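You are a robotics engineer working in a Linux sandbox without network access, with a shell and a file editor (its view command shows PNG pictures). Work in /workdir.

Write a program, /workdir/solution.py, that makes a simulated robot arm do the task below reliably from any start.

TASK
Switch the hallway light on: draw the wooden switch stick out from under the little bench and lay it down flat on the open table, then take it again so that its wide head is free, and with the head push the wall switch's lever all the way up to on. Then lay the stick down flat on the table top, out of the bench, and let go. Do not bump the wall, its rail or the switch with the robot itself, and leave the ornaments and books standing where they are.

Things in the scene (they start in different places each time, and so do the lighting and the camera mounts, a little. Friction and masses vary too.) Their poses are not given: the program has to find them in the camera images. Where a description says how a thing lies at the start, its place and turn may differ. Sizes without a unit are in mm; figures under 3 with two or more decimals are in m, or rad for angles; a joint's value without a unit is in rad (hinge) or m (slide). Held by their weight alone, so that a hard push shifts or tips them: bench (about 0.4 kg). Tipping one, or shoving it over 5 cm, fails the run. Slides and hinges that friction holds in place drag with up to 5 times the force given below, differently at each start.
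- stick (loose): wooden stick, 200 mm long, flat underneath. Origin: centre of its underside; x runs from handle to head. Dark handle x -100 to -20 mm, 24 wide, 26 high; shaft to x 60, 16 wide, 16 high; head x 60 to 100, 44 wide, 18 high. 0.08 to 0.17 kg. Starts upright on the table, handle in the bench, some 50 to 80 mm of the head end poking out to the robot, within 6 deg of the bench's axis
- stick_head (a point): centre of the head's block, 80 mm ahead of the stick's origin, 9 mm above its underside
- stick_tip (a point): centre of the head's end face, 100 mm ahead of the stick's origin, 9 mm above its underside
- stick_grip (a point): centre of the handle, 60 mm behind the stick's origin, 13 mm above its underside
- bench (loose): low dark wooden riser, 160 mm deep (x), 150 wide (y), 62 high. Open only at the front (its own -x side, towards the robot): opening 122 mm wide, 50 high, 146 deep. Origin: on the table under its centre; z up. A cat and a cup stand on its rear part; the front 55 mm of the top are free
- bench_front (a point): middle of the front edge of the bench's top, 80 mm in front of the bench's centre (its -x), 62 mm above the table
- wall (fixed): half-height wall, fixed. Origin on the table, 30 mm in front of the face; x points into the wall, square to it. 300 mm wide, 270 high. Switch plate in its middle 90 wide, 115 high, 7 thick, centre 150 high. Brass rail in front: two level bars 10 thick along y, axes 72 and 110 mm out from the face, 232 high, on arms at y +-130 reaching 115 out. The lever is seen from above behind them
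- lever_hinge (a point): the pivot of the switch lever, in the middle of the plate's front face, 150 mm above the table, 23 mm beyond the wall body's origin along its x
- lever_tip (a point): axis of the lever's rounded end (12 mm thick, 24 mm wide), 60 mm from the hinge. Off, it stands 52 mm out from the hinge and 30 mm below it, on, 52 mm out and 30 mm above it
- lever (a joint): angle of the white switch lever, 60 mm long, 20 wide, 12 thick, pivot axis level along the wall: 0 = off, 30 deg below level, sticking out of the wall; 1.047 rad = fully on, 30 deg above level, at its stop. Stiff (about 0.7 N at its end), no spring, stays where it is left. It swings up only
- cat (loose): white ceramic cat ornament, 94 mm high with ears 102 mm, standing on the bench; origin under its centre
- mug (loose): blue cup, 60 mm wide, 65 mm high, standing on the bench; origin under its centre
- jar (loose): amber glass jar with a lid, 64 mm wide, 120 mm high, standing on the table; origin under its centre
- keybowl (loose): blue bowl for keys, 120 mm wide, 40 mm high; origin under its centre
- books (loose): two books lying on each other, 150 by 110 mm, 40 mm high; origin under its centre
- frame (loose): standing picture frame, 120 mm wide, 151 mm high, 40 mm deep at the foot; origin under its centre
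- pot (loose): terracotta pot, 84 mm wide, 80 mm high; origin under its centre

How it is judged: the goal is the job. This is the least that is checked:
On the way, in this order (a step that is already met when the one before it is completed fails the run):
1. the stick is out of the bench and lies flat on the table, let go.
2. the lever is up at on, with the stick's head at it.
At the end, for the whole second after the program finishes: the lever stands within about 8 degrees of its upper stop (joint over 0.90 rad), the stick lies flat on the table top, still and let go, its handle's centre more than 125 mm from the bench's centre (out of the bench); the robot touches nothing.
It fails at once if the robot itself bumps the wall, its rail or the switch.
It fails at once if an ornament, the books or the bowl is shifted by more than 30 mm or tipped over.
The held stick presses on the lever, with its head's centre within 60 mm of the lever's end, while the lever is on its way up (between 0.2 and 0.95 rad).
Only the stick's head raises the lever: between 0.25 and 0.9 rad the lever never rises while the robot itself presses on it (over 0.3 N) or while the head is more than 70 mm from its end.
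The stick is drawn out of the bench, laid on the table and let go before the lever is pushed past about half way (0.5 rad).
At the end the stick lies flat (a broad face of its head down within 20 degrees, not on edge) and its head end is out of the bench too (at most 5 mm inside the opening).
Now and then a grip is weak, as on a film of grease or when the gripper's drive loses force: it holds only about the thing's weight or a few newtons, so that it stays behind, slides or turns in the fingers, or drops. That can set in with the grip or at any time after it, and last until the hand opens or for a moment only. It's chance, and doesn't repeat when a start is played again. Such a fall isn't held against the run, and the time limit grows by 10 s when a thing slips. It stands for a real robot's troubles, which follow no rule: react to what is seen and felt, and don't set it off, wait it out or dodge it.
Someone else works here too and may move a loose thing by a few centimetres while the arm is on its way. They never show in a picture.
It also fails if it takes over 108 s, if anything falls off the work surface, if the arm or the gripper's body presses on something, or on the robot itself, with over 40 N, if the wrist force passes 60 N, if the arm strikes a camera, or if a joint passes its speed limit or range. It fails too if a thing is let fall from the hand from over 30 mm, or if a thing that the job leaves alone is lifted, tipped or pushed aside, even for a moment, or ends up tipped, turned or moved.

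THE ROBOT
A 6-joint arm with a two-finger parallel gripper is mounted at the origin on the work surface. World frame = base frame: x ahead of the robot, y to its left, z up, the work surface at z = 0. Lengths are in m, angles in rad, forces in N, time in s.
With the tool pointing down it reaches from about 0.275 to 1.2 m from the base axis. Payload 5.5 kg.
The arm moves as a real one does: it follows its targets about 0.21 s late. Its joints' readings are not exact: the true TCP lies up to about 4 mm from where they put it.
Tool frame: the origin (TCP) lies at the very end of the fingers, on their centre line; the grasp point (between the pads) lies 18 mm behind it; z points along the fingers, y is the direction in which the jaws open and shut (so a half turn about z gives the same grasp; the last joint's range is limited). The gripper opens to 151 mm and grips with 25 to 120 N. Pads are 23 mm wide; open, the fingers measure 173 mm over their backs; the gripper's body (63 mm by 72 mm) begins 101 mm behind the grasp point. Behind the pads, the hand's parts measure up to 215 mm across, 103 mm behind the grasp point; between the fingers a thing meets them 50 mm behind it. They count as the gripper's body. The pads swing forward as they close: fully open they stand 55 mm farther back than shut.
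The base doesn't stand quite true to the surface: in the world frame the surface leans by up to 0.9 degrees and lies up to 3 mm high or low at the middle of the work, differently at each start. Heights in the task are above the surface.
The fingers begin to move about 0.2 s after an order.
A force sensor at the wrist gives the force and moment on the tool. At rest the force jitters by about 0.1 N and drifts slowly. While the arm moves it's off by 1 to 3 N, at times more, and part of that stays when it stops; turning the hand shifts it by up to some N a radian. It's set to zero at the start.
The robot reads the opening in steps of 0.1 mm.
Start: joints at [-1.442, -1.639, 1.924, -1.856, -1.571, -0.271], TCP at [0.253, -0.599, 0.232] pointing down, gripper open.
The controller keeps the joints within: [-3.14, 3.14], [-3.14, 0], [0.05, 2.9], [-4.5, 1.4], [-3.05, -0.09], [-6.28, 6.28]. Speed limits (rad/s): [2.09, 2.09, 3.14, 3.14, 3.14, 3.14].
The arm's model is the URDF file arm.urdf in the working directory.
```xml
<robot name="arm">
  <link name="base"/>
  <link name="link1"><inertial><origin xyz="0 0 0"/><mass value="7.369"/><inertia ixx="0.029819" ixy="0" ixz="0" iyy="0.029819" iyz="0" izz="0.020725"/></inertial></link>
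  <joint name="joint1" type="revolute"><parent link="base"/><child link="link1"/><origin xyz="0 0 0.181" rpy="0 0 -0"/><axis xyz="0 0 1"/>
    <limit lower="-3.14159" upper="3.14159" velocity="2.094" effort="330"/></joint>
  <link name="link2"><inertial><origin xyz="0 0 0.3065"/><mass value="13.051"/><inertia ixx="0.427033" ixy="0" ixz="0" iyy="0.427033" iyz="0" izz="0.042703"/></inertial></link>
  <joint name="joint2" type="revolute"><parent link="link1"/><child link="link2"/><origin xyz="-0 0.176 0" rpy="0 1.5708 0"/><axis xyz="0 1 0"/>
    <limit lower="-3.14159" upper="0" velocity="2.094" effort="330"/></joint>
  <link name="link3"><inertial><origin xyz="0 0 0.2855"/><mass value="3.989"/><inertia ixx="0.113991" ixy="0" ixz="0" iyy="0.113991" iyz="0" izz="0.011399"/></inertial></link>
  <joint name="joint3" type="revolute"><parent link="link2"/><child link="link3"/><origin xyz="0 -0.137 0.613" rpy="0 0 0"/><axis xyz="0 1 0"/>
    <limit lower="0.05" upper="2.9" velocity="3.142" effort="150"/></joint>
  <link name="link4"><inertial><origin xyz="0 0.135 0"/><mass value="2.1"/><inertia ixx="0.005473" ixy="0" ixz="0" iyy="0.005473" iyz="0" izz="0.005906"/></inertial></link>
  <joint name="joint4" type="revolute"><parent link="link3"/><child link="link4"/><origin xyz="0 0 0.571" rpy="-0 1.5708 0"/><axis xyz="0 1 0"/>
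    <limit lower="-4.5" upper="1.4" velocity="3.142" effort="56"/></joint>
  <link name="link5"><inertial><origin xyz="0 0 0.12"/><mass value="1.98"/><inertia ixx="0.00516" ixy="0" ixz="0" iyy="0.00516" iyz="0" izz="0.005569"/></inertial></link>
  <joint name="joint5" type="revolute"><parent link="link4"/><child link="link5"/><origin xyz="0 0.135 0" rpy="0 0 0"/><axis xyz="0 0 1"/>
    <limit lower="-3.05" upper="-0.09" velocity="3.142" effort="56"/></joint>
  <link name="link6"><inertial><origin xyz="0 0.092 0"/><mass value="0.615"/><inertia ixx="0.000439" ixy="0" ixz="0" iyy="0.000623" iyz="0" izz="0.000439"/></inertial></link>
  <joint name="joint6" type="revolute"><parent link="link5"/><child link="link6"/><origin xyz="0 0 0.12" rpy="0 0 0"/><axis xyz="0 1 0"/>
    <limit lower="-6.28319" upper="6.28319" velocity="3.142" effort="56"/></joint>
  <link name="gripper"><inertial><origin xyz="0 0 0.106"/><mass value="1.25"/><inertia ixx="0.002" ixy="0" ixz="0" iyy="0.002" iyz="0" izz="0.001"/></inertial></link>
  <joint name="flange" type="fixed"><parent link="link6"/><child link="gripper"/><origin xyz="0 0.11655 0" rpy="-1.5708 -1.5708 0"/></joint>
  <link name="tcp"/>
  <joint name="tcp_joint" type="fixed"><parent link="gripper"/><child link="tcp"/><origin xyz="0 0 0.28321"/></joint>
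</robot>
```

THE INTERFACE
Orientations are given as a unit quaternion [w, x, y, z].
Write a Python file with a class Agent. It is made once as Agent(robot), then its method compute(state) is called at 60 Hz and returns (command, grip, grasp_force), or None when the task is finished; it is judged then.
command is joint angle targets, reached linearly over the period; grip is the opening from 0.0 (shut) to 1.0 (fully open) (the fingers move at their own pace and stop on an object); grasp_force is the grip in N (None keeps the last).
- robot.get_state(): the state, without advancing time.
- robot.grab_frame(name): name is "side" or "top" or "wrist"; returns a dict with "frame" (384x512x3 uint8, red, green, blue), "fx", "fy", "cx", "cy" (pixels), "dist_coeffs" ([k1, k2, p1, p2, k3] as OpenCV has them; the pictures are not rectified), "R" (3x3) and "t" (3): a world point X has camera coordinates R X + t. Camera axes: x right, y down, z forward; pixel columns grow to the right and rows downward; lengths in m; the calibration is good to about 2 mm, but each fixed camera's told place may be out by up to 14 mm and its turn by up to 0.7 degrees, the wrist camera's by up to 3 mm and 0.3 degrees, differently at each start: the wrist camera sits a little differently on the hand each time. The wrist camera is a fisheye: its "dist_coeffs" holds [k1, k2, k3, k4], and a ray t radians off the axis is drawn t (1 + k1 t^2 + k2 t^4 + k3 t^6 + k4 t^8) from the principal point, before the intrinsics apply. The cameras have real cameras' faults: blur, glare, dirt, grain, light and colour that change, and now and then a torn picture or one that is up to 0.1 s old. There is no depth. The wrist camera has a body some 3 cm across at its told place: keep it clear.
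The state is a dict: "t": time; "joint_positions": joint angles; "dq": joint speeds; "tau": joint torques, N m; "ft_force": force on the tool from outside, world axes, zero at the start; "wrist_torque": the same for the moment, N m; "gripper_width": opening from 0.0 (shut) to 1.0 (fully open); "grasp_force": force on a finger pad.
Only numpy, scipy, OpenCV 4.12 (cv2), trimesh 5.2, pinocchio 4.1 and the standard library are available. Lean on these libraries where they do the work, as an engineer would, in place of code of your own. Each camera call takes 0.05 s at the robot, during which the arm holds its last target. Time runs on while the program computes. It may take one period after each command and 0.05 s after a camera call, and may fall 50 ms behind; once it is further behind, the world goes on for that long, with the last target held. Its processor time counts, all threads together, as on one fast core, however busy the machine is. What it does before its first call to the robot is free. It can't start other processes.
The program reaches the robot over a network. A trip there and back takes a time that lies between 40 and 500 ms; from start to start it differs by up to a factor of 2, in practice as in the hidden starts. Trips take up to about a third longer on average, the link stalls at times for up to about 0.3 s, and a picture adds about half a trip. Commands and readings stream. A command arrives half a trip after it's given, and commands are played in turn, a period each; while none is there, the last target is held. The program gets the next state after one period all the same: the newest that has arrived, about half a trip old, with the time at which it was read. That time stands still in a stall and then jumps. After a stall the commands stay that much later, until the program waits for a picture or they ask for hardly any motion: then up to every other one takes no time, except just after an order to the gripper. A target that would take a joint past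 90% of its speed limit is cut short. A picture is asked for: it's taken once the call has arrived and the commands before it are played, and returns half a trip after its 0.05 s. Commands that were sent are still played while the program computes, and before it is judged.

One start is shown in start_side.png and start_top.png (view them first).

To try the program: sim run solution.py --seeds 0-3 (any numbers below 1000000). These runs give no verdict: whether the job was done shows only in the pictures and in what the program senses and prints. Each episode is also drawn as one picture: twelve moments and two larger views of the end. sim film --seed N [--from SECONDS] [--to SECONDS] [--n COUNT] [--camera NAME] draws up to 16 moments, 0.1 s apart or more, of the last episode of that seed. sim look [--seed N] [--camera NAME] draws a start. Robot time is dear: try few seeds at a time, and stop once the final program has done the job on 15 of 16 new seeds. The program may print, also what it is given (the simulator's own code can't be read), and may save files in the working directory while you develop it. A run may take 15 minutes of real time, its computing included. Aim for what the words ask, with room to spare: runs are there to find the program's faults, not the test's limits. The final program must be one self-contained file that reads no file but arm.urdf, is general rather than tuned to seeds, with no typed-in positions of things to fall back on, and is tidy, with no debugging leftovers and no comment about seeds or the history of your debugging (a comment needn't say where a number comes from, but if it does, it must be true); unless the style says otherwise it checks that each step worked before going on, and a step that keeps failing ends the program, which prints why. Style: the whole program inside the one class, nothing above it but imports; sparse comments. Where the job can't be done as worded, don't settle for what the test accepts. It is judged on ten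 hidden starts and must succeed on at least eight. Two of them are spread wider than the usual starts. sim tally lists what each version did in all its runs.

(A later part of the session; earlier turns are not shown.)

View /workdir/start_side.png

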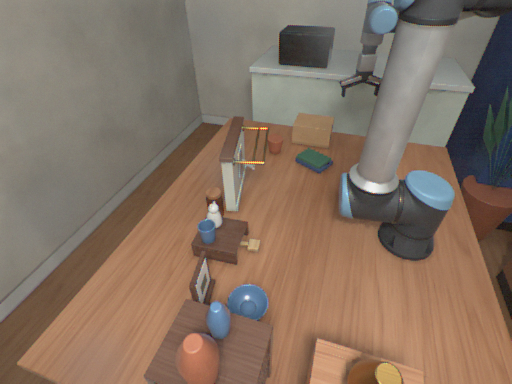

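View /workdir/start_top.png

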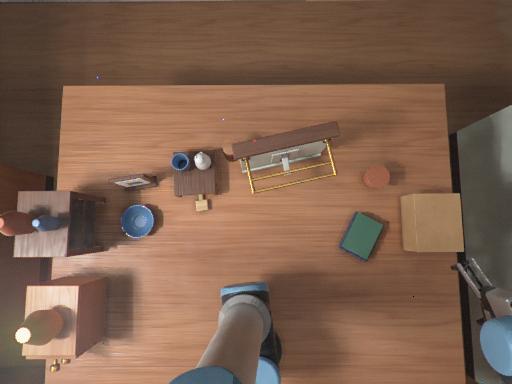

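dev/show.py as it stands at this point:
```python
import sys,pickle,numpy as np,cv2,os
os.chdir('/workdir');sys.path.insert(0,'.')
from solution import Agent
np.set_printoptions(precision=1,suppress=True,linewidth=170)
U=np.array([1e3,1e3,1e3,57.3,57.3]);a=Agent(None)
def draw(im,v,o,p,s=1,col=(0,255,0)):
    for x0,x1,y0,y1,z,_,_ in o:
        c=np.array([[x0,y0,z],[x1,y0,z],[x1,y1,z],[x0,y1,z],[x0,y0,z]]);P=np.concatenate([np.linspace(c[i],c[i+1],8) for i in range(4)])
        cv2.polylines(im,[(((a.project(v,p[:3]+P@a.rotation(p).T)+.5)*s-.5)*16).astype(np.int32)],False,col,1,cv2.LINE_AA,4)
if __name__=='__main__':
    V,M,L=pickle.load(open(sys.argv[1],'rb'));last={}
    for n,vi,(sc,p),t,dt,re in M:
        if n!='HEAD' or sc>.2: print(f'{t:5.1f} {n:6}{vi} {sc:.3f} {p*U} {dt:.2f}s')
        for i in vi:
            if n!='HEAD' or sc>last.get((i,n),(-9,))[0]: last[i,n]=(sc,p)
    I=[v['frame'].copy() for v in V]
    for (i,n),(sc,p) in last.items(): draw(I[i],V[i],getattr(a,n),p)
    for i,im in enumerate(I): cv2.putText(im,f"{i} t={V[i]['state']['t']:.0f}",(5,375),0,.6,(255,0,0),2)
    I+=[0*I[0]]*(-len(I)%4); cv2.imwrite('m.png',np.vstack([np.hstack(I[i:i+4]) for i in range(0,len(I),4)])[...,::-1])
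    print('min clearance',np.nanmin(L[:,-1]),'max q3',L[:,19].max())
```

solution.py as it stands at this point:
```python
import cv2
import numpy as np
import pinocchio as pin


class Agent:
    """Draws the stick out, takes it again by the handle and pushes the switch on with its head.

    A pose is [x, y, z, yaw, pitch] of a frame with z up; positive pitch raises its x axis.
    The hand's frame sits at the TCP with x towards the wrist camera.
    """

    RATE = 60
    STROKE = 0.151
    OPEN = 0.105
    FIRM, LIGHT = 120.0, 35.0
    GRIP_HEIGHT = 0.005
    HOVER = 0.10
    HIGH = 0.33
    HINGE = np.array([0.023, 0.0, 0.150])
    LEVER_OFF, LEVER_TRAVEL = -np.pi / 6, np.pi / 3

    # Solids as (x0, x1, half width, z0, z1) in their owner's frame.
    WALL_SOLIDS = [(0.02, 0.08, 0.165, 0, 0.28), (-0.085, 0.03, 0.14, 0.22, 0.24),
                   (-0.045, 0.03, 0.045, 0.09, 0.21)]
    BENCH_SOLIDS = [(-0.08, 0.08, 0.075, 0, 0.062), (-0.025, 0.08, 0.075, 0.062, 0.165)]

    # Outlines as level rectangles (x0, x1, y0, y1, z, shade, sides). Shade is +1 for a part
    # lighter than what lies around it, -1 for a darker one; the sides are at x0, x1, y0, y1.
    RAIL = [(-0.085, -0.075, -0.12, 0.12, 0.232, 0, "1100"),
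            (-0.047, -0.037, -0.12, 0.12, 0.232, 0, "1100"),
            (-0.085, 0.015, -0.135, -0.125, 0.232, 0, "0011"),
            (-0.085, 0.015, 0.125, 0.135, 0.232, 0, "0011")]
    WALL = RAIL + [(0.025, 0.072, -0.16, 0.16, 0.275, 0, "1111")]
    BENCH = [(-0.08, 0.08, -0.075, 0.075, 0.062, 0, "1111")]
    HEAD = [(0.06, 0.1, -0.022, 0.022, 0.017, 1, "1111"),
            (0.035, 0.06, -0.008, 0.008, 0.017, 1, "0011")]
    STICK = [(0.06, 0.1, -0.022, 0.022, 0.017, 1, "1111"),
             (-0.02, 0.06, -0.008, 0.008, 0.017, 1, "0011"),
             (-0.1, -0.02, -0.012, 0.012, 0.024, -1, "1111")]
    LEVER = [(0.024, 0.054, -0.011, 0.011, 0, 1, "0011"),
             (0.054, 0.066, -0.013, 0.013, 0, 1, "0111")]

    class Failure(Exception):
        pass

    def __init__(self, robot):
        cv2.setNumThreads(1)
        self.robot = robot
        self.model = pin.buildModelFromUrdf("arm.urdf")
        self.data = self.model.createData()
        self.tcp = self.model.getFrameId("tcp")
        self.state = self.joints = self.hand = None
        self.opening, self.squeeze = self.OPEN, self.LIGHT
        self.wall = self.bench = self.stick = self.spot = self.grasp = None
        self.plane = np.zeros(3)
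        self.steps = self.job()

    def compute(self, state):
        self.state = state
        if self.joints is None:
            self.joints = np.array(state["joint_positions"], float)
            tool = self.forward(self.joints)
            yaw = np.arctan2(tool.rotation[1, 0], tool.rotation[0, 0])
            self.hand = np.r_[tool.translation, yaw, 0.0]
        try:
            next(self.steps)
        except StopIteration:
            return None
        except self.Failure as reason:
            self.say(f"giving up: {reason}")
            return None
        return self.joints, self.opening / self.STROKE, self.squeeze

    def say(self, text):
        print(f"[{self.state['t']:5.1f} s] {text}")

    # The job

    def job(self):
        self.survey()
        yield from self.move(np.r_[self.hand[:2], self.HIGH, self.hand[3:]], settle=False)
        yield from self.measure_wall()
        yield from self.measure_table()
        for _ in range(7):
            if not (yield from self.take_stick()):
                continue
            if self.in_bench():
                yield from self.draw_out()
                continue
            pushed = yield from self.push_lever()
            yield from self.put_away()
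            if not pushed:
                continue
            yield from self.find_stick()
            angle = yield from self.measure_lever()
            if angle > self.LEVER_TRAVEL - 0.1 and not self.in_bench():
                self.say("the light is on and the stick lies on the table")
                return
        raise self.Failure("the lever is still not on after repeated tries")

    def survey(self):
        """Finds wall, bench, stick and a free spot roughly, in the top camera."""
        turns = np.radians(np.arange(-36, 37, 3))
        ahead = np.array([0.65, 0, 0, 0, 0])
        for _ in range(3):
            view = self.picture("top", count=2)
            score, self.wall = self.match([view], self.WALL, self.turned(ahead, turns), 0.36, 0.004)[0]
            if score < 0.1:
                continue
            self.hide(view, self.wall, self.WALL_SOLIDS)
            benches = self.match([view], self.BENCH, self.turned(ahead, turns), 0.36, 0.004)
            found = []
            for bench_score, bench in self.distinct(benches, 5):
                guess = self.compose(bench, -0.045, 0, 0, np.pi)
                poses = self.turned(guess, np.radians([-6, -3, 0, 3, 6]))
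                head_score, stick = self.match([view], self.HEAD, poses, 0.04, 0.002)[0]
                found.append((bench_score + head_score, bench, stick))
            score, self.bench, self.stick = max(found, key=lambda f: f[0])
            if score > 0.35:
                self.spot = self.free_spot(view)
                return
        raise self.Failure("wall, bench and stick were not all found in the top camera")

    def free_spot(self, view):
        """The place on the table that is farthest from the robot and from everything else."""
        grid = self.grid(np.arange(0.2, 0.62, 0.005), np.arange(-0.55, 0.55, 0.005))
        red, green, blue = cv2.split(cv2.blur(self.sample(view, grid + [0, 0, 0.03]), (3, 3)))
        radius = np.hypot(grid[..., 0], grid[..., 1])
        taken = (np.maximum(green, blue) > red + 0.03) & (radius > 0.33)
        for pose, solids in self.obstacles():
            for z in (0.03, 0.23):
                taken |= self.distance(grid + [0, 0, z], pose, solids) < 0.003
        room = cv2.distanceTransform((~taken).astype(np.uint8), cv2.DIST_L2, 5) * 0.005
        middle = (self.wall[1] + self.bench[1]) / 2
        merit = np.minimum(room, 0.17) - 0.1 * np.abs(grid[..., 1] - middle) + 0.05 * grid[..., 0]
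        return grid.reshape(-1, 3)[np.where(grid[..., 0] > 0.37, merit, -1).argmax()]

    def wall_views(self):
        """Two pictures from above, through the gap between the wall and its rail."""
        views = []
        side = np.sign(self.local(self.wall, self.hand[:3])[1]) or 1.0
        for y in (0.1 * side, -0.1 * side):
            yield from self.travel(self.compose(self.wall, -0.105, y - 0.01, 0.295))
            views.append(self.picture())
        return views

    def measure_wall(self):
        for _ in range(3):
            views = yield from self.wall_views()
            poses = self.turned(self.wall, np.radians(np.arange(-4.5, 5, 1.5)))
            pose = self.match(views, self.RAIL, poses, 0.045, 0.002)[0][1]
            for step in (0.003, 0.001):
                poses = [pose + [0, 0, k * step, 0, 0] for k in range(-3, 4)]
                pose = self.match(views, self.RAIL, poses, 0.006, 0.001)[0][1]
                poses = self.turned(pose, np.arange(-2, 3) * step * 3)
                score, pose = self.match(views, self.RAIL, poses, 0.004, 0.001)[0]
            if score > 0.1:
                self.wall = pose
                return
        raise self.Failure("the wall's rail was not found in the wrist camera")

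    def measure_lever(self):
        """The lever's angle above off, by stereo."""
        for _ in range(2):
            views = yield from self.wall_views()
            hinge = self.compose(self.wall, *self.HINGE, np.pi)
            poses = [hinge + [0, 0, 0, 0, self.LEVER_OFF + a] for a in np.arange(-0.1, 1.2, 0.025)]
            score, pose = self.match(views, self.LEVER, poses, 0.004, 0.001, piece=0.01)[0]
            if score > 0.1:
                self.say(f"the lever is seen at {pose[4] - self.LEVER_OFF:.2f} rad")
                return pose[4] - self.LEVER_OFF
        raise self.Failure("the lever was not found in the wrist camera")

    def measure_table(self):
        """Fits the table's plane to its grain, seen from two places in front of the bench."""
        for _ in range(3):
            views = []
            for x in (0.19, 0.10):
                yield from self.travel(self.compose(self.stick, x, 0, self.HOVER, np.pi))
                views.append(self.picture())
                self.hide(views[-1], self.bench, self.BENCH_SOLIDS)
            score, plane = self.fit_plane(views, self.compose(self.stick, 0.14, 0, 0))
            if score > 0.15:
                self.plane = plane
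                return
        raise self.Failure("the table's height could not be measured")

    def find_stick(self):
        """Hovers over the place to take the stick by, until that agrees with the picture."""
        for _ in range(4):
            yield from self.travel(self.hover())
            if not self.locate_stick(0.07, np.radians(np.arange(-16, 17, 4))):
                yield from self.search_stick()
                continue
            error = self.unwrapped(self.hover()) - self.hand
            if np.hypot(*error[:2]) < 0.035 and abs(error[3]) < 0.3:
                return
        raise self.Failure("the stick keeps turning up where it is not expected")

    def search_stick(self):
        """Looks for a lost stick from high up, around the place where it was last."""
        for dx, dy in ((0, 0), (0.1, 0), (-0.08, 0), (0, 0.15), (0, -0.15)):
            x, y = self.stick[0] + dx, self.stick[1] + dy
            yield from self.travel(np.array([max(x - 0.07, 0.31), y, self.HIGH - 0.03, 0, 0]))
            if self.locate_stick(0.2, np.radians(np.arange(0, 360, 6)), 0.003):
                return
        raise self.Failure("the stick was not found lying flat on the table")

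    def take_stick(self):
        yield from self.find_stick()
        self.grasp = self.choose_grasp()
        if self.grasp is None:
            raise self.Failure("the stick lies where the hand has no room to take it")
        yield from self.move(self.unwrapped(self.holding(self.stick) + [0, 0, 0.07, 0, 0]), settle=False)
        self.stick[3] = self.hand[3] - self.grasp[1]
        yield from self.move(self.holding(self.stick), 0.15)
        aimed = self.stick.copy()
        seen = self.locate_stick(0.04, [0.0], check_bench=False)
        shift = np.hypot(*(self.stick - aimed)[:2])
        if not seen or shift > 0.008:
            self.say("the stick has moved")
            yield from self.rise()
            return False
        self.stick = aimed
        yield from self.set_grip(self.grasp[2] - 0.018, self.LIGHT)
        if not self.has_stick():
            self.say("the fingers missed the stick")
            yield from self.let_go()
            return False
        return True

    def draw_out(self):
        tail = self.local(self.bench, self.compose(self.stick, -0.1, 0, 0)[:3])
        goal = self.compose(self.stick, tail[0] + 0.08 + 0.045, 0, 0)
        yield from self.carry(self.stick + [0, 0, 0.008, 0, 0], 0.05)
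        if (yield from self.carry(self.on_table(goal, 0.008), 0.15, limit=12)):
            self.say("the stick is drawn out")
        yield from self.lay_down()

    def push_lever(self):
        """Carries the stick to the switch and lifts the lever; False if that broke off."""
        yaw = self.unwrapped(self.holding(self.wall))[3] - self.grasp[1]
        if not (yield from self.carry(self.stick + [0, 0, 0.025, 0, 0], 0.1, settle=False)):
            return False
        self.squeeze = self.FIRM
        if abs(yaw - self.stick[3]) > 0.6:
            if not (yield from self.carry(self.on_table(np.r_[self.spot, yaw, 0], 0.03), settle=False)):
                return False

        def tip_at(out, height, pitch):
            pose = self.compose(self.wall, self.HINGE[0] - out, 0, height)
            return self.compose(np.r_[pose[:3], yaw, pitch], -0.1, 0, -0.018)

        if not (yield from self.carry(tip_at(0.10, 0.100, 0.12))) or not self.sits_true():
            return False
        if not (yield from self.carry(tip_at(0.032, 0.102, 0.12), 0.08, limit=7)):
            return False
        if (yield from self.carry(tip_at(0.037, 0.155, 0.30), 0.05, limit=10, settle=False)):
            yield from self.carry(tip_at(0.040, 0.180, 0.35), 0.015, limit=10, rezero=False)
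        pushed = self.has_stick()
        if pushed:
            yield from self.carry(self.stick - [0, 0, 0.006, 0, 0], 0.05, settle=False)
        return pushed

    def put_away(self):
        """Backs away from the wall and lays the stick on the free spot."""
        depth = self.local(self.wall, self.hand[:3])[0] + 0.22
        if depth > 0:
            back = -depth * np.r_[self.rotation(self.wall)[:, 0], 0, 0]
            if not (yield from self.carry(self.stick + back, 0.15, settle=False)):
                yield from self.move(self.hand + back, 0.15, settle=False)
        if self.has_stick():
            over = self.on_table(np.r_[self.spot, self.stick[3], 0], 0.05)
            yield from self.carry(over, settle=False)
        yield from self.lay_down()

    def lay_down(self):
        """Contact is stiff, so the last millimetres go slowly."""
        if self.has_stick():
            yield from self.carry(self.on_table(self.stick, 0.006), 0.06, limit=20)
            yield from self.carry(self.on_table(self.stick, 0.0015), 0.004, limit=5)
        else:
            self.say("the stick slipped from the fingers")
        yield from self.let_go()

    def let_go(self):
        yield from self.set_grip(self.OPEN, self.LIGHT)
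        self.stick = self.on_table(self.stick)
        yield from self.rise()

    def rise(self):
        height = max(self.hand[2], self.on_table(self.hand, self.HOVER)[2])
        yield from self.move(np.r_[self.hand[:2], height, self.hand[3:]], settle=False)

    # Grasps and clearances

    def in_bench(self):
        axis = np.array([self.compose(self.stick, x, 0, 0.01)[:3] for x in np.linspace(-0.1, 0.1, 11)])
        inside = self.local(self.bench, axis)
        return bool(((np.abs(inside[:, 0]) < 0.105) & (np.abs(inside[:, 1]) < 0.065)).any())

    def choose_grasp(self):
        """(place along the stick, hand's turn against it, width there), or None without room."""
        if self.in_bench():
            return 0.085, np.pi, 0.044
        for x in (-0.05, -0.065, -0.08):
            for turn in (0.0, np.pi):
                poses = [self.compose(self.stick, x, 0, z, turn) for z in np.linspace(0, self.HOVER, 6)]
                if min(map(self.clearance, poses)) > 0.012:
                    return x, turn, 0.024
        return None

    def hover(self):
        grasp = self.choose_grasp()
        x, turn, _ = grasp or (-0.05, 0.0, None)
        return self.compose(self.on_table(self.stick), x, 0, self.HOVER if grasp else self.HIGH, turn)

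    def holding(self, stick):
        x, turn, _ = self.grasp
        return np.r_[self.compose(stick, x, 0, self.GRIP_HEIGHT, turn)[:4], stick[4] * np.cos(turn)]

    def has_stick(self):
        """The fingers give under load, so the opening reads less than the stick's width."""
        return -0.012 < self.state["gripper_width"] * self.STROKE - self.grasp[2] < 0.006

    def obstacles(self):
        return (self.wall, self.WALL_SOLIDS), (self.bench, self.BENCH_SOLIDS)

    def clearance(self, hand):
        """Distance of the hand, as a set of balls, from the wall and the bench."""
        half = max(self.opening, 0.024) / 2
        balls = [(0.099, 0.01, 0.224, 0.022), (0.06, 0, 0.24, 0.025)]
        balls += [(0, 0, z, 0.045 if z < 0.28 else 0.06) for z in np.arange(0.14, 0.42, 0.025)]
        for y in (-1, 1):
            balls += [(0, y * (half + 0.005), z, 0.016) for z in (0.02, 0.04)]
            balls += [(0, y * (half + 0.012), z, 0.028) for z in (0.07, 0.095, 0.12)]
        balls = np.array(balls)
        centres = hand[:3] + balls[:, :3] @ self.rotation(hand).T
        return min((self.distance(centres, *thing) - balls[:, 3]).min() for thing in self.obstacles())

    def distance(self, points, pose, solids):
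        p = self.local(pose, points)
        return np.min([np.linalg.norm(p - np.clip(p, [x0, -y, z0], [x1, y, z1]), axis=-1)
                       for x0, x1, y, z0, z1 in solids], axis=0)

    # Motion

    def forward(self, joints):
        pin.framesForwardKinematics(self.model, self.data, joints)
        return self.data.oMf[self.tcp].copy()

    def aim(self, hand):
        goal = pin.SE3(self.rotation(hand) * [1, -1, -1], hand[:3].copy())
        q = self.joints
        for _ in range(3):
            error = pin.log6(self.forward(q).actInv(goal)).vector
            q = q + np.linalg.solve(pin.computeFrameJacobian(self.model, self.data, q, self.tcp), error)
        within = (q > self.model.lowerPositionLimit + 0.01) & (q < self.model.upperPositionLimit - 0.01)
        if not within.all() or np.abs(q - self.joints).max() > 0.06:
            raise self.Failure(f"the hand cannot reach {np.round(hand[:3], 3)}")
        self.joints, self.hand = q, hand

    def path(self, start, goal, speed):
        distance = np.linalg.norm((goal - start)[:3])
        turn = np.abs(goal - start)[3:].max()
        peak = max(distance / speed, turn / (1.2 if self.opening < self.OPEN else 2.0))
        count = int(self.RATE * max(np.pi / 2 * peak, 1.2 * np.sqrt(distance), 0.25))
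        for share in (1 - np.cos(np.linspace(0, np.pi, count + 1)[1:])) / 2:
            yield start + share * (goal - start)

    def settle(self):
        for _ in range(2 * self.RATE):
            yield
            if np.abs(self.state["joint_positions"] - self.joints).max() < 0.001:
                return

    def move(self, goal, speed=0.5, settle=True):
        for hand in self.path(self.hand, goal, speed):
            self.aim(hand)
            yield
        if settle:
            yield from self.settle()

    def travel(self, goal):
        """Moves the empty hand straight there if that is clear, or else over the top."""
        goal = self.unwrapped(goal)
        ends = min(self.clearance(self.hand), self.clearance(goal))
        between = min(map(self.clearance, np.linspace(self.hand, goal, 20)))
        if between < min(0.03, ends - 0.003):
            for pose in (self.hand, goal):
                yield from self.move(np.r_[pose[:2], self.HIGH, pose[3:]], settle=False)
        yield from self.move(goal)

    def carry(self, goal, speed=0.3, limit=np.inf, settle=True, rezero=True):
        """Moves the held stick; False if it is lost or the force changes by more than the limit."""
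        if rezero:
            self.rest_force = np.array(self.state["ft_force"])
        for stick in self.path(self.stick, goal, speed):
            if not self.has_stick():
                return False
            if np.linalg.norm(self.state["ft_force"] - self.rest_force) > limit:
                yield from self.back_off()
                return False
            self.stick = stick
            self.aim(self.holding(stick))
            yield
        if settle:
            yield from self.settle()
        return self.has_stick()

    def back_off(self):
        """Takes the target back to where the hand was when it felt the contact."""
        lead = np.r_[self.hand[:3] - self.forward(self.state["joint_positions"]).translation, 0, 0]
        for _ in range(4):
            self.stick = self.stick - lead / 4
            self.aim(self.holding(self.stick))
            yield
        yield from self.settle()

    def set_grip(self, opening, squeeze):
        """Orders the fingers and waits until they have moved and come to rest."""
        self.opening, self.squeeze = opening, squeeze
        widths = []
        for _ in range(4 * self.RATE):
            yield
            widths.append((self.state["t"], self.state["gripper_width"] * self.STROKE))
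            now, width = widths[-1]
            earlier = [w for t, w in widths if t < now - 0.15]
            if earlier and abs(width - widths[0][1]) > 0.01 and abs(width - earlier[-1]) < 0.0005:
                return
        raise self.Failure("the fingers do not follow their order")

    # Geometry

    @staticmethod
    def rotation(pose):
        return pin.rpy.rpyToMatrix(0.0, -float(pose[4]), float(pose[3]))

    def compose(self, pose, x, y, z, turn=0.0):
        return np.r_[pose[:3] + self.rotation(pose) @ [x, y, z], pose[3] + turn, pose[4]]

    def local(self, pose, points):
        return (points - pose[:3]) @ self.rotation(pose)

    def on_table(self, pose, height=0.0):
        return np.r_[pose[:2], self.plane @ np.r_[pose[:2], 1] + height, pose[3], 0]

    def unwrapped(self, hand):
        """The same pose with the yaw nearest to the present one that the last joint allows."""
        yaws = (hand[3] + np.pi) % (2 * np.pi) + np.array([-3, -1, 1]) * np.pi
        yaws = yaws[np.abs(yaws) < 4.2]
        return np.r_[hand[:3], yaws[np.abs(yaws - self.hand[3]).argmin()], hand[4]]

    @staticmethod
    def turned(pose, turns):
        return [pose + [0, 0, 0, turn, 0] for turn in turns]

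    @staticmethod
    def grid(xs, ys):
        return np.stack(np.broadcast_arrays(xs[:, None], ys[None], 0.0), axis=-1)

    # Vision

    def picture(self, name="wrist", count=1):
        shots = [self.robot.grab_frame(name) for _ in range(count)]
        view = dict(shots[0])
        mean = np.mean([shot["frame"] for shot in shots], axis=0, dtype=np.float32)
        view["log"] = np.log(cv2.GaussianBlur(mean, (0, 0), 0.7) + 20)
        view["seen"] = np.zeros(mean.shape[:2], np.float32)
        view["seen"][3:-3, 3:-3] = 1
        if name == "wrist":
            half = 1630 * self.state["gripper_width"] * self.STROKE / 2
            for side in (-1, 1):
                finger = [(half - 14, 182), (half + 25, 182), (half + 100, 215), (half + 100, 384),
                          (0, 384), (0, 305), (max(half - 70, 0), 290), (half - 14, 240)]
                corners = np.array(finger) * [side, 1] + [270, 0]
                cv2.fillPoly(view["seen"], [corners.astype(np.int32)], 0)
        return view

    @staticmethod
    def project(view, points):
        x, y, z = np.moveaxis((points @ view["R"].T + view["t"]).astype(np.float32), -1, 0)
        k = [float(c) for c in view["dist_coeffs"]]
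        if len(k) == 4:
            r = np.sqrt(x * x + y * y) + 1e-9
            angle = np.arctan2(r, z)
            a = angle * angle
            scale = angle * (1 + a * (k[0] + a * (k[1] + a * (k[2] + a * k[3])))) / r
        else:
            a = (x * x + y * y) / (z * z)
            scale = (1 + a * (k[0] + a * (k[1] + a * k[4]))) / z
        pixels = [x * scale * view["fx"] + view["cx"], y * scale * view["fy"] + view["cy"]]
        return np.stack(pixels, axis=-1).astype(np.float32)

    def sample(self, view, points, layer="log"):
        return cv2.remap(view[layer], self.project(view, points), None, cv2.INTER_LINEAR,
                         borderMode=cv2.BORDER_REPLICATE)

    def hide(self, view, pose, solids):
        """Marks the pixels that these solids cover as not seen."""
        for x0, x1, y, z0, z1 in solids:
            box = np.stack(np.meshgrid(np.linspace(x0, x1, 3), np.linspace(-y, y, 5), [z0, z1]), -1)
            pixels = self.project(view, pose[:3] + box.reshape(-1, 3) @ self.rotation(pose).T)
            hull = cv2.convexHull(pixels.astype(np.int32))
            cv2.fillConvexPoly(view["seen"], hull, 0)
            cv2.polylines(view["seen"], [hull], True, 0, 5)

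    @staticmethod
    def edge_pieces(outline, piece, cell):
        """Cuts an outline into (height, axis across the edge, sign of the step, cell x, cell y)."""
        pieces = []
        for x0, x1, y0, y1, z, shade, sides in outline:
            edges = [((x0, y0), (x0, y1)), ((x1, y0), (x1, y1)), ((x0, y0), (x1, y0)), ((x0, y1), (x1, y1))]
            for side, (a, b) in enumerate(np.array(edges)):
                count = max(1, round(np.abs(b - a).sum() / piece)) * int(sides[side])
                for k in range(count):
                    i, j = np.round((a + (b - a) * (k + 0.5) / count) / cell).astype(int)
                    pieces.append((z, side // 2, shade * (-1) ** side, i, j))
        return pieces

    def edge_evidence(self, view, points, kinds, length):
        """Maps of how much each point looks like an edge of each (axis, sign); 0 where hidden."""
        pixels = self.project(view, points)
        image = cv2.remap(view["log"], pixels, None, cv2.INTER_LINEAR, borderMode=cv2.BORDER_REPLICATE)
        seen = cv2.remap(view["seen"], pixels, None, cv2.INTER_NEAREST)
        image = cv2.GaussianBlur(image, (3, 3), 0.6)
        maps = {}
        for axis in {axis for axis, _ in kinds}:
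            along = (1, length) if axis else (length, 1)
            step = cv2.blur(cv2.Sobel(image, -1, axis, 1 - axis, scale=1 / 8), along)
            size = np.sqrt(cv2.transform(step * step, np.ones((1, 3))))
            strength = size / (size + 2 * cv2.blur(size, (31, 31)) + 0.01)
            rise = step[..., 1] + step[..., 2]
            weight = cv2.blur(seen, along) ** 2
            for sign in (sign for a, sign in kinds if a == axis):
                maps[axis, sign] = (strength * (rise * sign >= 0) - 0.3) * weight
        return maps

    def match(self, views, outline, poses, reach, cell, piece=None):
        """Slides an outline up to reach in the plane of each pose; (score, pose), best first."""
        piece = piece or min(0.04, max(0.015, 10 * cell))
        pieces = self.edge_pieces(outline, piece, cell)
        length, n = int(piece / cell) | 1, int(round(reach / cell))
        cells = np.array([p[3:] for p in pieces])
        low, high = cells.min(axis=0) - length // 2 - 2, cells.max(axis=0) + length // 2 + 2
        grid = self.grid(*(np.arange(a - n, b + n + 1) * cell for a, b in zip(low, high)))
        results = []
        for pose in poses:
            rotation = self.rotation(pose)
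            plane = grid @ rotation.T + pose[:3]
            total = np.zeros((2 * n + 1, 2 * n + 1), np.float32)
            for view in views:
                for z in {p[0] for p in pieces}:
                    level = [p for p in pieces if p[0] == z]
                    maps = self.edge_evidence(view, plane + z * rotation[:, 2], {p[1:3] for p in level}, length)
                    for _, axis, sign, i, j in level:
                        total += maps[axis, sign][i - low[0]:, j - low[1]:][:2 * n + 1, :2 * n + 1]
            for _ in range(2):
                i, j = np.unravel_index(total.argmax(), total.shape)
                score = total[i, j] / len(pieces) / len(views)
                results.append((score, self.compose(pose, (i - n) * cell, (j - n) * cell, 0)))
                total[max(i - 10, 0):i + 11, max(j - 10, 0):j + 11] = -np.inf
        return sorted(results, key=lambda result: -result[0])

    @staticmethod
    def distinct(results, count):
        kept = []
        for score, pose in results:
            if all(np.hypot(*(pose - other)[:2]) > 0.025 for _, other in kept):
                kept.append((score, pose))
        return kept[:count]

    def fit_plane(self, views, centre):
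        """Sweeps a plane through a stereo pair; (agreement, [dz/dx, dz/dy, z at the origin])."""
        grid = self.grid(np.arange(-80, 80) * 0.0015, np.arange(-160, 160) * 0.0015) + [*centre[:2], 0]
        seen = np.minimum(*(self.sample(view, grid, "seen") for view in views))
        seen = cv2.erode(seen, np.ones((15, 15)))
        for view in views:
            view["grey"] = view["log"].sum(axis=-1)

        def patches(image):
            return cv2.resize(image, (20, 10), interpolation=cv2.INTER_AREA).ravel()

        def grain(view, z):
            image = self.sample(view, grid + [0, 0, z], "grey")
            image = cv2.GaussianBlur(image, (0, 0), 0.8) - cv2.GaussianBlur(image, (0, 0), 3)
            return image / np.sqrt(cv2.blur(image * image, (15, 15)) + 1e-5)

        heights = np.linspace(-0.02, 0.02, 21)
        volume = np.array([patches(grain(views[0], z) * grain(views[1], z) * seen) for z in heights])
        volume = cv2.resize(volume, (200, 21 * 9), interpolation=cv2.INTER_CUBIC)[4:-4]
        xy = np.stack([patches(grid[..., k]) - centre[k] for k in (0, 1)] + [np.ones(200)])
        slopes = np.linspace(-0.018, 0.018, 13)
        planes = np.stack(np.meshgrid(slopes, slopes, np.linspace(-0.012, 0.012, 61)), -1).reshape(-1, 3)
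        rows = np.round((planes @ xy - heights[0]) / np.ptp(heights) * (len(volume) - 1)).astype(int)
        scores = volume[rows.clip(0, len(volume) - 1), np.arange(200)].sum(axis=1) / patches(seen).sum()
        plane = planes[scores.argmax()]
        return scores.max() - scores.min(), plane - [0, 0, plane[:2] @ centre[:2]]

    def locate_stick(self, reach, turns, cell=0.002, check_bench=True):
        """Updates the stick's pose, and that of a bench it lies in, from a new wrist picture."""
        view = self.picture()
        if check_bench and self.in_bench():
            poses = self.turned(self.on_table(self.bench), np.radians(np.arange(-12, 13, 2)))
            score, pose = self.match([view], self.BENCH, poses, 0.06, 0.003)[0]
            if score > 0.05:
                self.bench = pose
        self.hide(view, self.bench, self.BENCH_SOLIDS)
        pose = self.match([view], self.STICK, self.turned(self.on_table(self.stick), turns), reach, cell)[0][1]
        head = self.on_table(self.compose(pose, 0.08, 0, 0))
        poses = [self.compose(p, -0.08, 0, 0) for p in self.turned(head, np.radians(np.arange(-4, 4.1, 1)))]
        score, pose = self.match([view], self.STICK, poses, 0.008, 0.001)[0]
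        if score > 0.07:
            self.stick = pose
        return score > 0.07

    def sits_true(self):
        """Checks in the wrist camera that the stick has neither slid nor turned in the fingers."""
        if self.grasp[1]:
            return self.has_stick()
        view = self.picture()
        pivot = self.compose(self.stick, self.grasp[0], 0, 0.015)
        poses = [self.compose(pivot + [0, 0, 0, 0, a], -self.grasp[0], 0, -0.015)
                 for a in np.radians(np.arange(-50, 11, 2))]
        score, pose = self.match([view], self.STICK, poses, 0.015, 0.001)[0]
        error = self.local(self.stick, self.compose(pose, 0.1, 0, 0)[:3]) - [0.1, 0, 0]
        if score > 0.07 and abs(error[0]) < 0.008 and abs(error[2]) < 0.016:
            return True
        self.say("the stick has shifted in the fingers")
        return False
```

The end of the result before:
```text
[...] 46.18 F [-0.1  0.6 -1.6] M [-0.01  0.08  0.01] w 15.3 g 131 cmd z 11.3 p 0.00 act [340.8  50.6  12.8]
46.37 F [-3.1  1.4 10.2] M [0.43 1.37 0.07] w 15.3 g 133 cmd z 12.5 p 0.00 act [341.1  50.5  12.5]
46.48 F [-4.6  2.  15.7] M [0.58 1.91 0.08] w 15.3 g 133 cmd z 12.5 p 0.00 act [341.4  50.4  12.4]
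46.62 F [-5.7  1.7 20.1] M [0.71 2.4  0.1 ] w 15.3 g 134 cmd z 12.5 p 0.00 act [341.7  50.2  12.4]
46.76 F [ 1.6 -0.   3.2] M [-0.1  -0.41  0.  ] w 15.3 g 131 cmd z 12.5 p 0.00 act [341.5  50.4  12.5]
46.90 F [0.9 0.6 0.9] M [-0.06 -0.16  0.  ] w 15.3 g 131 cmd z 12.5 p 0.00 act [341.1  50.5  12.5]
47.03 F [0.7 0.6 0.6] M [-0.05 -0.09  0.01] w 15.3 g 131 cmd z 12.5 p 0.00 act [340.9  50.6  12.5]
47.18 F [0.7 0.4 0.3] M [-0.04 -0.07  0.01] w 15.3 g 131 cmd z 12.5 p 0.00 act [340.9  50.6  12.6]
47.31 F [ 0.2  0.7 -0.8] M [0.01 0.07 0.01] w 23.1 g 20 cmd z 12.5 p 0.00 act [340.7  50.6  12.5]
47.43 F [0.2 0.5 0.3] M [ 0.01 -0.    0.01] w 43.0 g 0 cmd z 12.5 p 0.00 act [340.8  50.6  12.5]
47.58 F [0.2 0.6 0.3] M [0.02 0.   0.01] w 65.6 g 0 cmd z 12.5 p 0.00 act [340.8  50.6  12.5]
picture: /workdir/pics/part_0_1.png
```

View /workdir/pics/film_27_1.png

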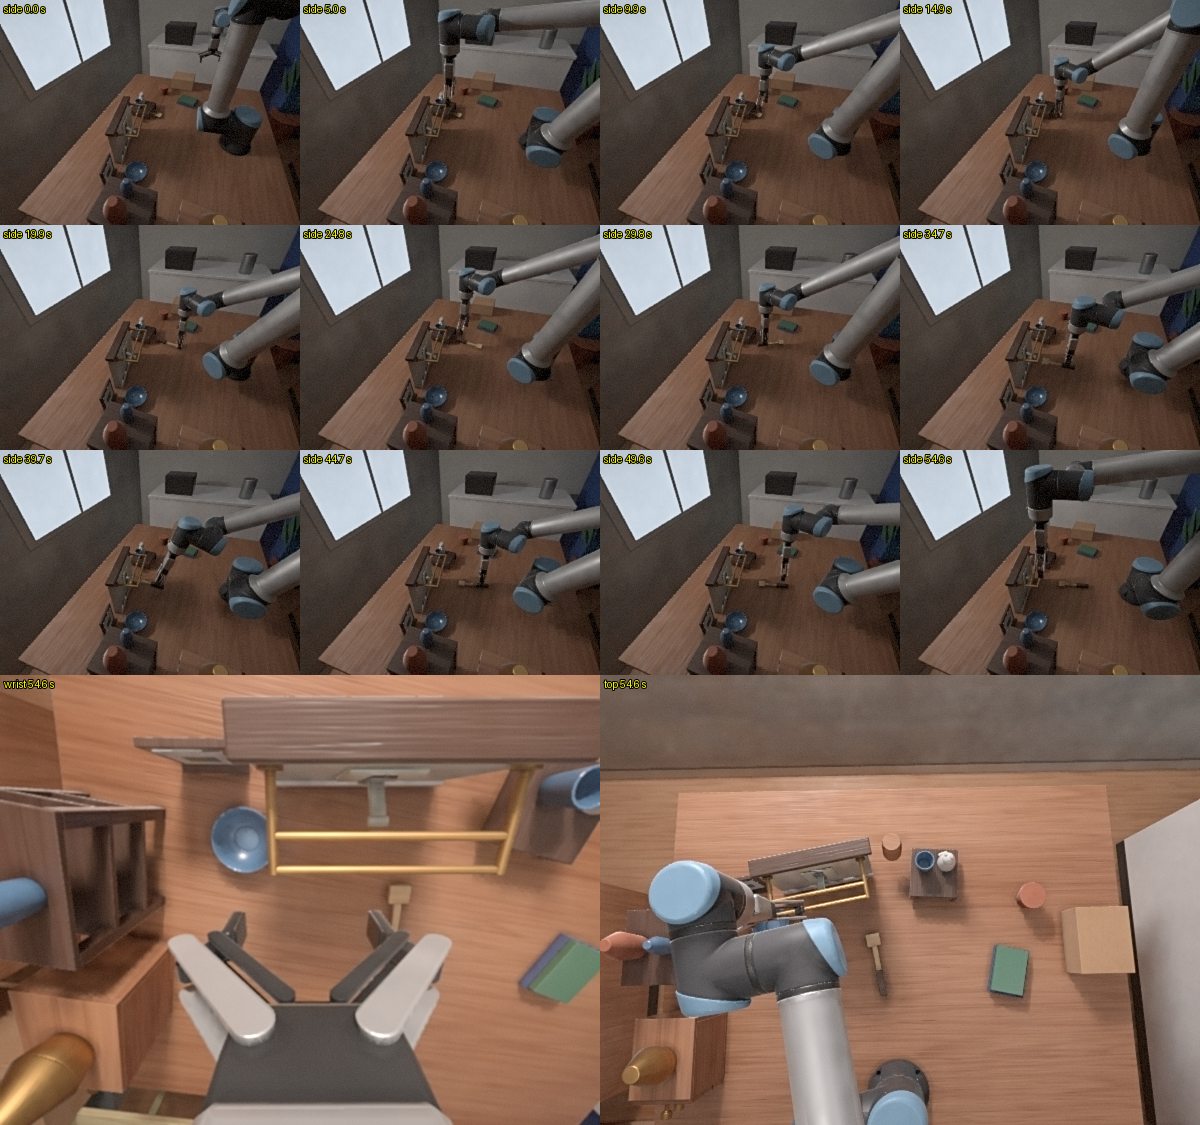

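```bash
cd /workdir; cat > dev/lev.py <<'E'
import sys; sys.path.insert(0,'/workdir/dev')
from show import *
def load(v):
    class R:
        def grab_frame(s,n): return v
    a.robot=R(); a.state=v['state']; return a.picture(v['name'])
if __name__=='__main__':
  rows=[]
  for n in sys.argv[1:]:
    V,M,L=pickle.load(open(n,'rb')); wall=V[-1]['wall']; row=[];txt=''
    for pair in ([m for m in M if m[0]=='RAIL'][-1][1],[m for m in M if m[0]=='LEVER'][-1][1]):
        vs=[load(V[i]) for i in pair]; hinge=a.compose(wall,*a.HINGE,np.pi)
        r=a.match(vs,a.LEVER,[hinge+[0,0,0,0,a.LEVER_OFF+x] for x in np.arange(-.2,1.3,.02)],.004,.001,piece=.01)
        sc,p=r[0]; txt+=f' | {sc:.2f} ang {p[4]-a.LEVER_OFF:.2f} shift {a.local(hinge,p[:3])*1e3}'
        for v in vs:
            im=cv2.resize(v['frame'],None,fx=4,fy=4,interpolation=cv2.INTER_CUBIC); draw(im,v,a.LEVER,p,4); u,w=(a.project(v,a.compose(hinge,.035,0,0)[:3])*4).astype(int); row.append(im[max(w-180,0):,u-200:u+200][:360])
    print(n,txt,'wall z',round(wall[2]*1e3,1),'plane',round(V[-1]['plane']@np.r_[wall[:2],1]*1e3,1)); rows.append(np.hstack(row))
  cv2.imwrite('m.png',np.vstack(rows[:5])[...,::-1])
E
python3 dev/lev.py data/r_65419672.pkl
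```

View /workdir/m.png

```text
data/r_65419672.pkl  | 0.38 ang -0.00 shift [ 2.6 -1.  -1.5] | 0.33 ang 0.96 shift [-0.9 -1.  -0.4] wall z 5.0 plane 1.3
```

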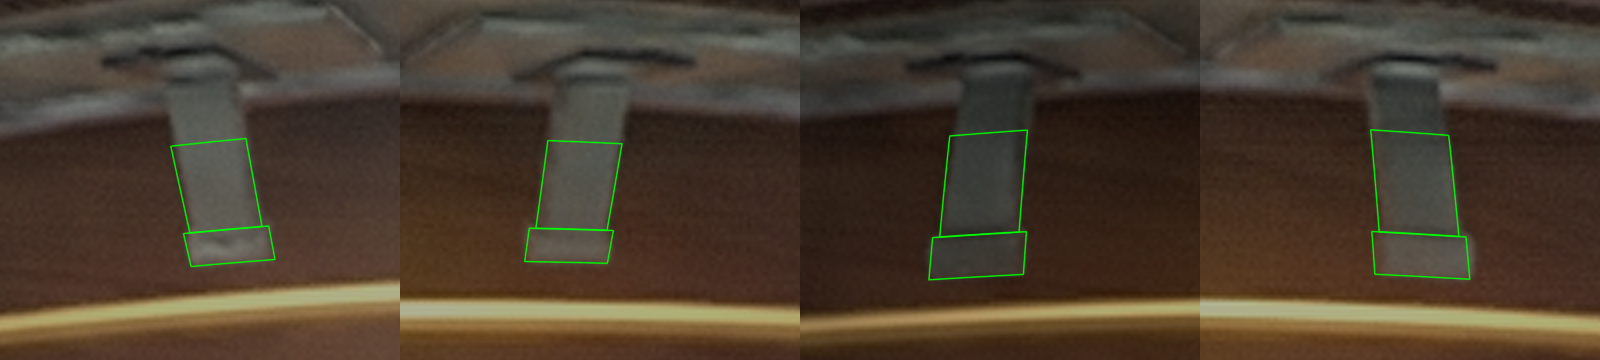

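```bash
cd /workdir; python3 - <<'E'
s=open('solution.py').read()
def R(a,b):
    global s
    assert s.count(a)==1,a
    s=s.replace(a,b)
def B(a,b,new):
    global s
    i=s.index(a);j=s.index(b,i); s=s[:i]+new+s[j:]
R("        self.plane = np.zeros(3)\n","        self.plane = np.zeros(3)\n        self.rest_force = np.zeros(3)\n        self.last_held = (-np.inf, None)\n")
R("""        try:
            next""","""        if state["grasp_force"] > 0.1 and self.stick is not None:
            self.last_held = (state["t"], self.stick - self.lead())
        try:
            next""")
B("            pushed = yield from self.push_lever()","        raise self.Failure(\"the lever is still",'''            ready = yield from self.bring_to_switch()
            felt_stop = ready and (yield from self.push_lever())
            yield from self.put_away()
            pushed |= ready
            if not pushed:
                continue
            yield from self.find_stick()
            angle = yield from self.measure_lever()
            if angle > self.LEVER_TRAVEL - (0.2 if felt_stop else 0.05) and not self.in_bench():
                self.say("the light is on and the stick lies on the table")
                return
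            pushed = False
''')
s=s.replace("""            pushed |= ready
            if not pushed:
""","""            if not ready:
""").replace("            pushed = False\n","")
R("""        if not self.has_stick():
            self.say("the fingers missed""","""        if not self.has_stick() or abs(self.width() - self.grasp[2]) > 0.006:
            self.say("the fingers missed""")
B("    def push_lever","    def lay_down",'''    def tip_at(self, out, height, pitch):
        """The stick's pose with the top edge of its tip at this distance out from the hinge."""
        yaw = self.unwrapped(self.holding(self.wall))[3] - self.grasp[1]
        tip = self.compose(self.wall, self.HINGE[0] - out, 0, height)
        return self.compose(np.r_[tip[:3], yaw, pitch], -0.1, 0, -0.018)

    def bring_to_switch(self):
        """Turns the stick round over the free spot and slides its head under the lever."""
        ahead = self.tip_at(0.10, 0.100, 0.12)
        if not (yield from self.carry(self.stick + [0, 0, 0.025, 0, 0], 0.1, settle=False)):
            return False
        self.squeeze = self.FIRM
        if abs(ahead[3] - self.stick[3]) > 0.6:
            if not (yield from self.carry(self.on_table(np.r_[self.spot, ahead[3:]], 0.03), settle=False)):
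                return False
        if not (yield from self.carry(ahead)) or not self.sits_true():
            return False
        return (yield from self.carry(self.tip_at(0.032, 0.102, 0.12), 0.08, limit=7))

    def push_lever(self):
        """Lifts the head, tilting it up to keep the hand low; True if the lever's stop is felt."""
        felt_stop = False
        if (yield from self.carry(self.tip_at(0.037, 0.155, 0.30), 0.05, limit=10, settle=False)):
            free = yield from self.carry(self.tip_at(0.040, 0.185, 0.35), 0.015, limit=9, rezero=False)
            felt_stop = not free and self.has_stick()
        self.say("the lever's stop is felt" if felt_stop else "the lever's stop was not felt")
        yield from self.carry(self.stick - [0, 0, 0.01, 0, 0], 0.05, settle=False)
        return felt_stop

    def put_away(self):
        """Backs away from the wall and lays the stick on the free spot."""
        # An eased grip lets a stick that hangs askew swing level when it meets the table.
        self.opening = self.grasp[2] - 0.003
        depth = self.local(self.wall, self.hand[:3])[0] + 0.2
        if depth > 0 and self.has_stick():
            back = -depth * np.r_[self.rotation(self.wall)[:, 0], 0, 0]
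            yield from self.carry(self.stick + back, 0.15, settle=False)
        yield from self.carry(self.on_table(np.r_[self.spot, self.stick[3], 0], 0.05), settle=False)
        yield from self.lay_down()

''')
B("    def lay_down","    def rise",'''    def lay_down(self):
        """Contact is stiff, so the last millimetres go slowly."""
        yield from self.carry(self.on_table(self.stick, 0.006), 0.06, limit=20)
        yield from self.carry(self.on_table(self.stick, 0.001), 0.004, limit=5)
        if not self.has_stick():
            self.say("the stick slipped from the fingers")
            self.stick = self.last_held[1]
            depth = self.local(self.wall, self.hand[:3])[0] + 0.2
            if depth > 0 and self.hand[2] > 0.04:
                back = -depth * np.r_[self.rotation(self.wall)[:, 0], 0, 0]
                yield from self.move(self.hand + back, 0.15)
        yield from self.let_go()

    def let_go(self):
        yield from self.set_grip(self.OPEN, self.LIGHT)
        self.stick = self.on_table(self.stick)
        yield from self.rise()

''')
B("    def has_stick","    def obstacles",'''    def has_stick(self):
        return self.state["t"] - self.last_held[0] < 0.2

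    def width(self):
        return self.state["gripper_width"] * self.STROKE

''')
s=s.replace('self.state["gripper_width"] * self.STROKE / 2','self.width() / 2').replace('(self.state["t"], self.state["gripper_width"] * self.STROKE)','(self.state["t"], self.width())')
B("    def back_off","        for _ in range(4):",'''    def lead(self):
        """How far the target is ahead of the hand's last reading."""
        return np.r_[self.hand[:3] - self.forward(self.state["joint_positions"]).translation, 0, 0]

    def back_off(self):
        """Takes the target back to where the hand was when it felt the contact."""
        lead = self.lead()
''')
R("if score > 0.07 and abs(error[0])","if score > 0.07 and abs(error[0])")
open('solution.py','w').write(s)
E
cat > dev/go.sh <<'E'
cd /workdir; sim run ${2:-dev/dbg.py} --seeds $1 | tee o.txt | grep -v drawn
E
bash dev/go.sh 0,2,5,11 || true
```

```text
seed 0: ran (53.75 s, 0.62 s of it while the program computed)
  peaks (forces smoothed over 0.04 s; joint_speed as a share of its limit): {'wrist_N': 13.05, 'joint_speed': 0.64}
  printed:
    /workdir/data/r_65791875.pkl
    [ 11.0 s] plane 0.39 slopes [-6. 15.] z 6.4
    [ 39.9 s] contact [-2.7  0.3 -8.9] stick [ 549.2 -122.3  135.7  -12.8   19.5] above 134.7
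    [ 40.9 s] the lever's stop is felt
    [ 52.0 s] the lever is seen at 1.00 rad
    [ 52.0 s] the light is on and the stick lies on the table
seed 2: ran (51.03 s, 0.53 s of it while the program computed)
  peaks (forces smoothed over 0.04 s; joint_speed as a share of its limit): {'wrist_N': 12.94, 'joint_speed': 0.6}
  printed:
    /workdir/data/r_50503210.pkl
    [  8.1 s] plane 0.62 slopes [6. 6.] z 2.0
    [ 36.3 s] contact [-2.5  0.2 -8.9] stick [ 517.1 -223.5  126.2  -12.8   19.1] above 126.9
    [ 38.4 s] the lever's stop is felt
    [ 49.4 s] the lever is seen at 1.00 rad
    [ 49.4 s] the light is on and the stick lies on the table
seed 5: ran (56.04 s, 0.47 s of it while the program computed)
  peaks (forces smoothed over 0.04 s; joint_speed as a share of its limit): {'wrist_N': 13.5, 'joint_speed': 0.65}
  printed:
    /workdir/data/r_70324598.pkl
    [ 10.1 s] plane 0.78 slopes [15. 15.] z -2.4
    [ 40.3 s] contact [-1.9 -0.3 -8.9] stick [542.4 229.7 132.5   0.7  19.3] above 129.1
    [ 42.4 s] the lever's stop is felt
    [ 54.3 s] the lever is seen at 1.05 rad
    [ 54.3 s] the light is on and the stick lies on the table
seed 11: ran (53.12 s, 0.47 s of it while the program computed)
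  peaks (forces smoothed over 0.04 s; joint_speed as a share of its limit): {'wrist_N': 12.73, 'joint_speed': 0.6}
  printed:
    /workdir/data/r_92883215.pkl
    [  8.9 s] plane 0.66 slopes [  6. -12.] z -5.6
    [ 38.9 s] contact [-2.3  0.6 -8.8] stick [ 537.8 -194.3  129.2  -19.    19.8] above 128.6
    [ 39.8 s] the lever's stop is felt
    [ 51.4 s] the lever is seen at 1.12 rad
    [ 51.4 s] the light is on and the stick lies on the table
4 run
```

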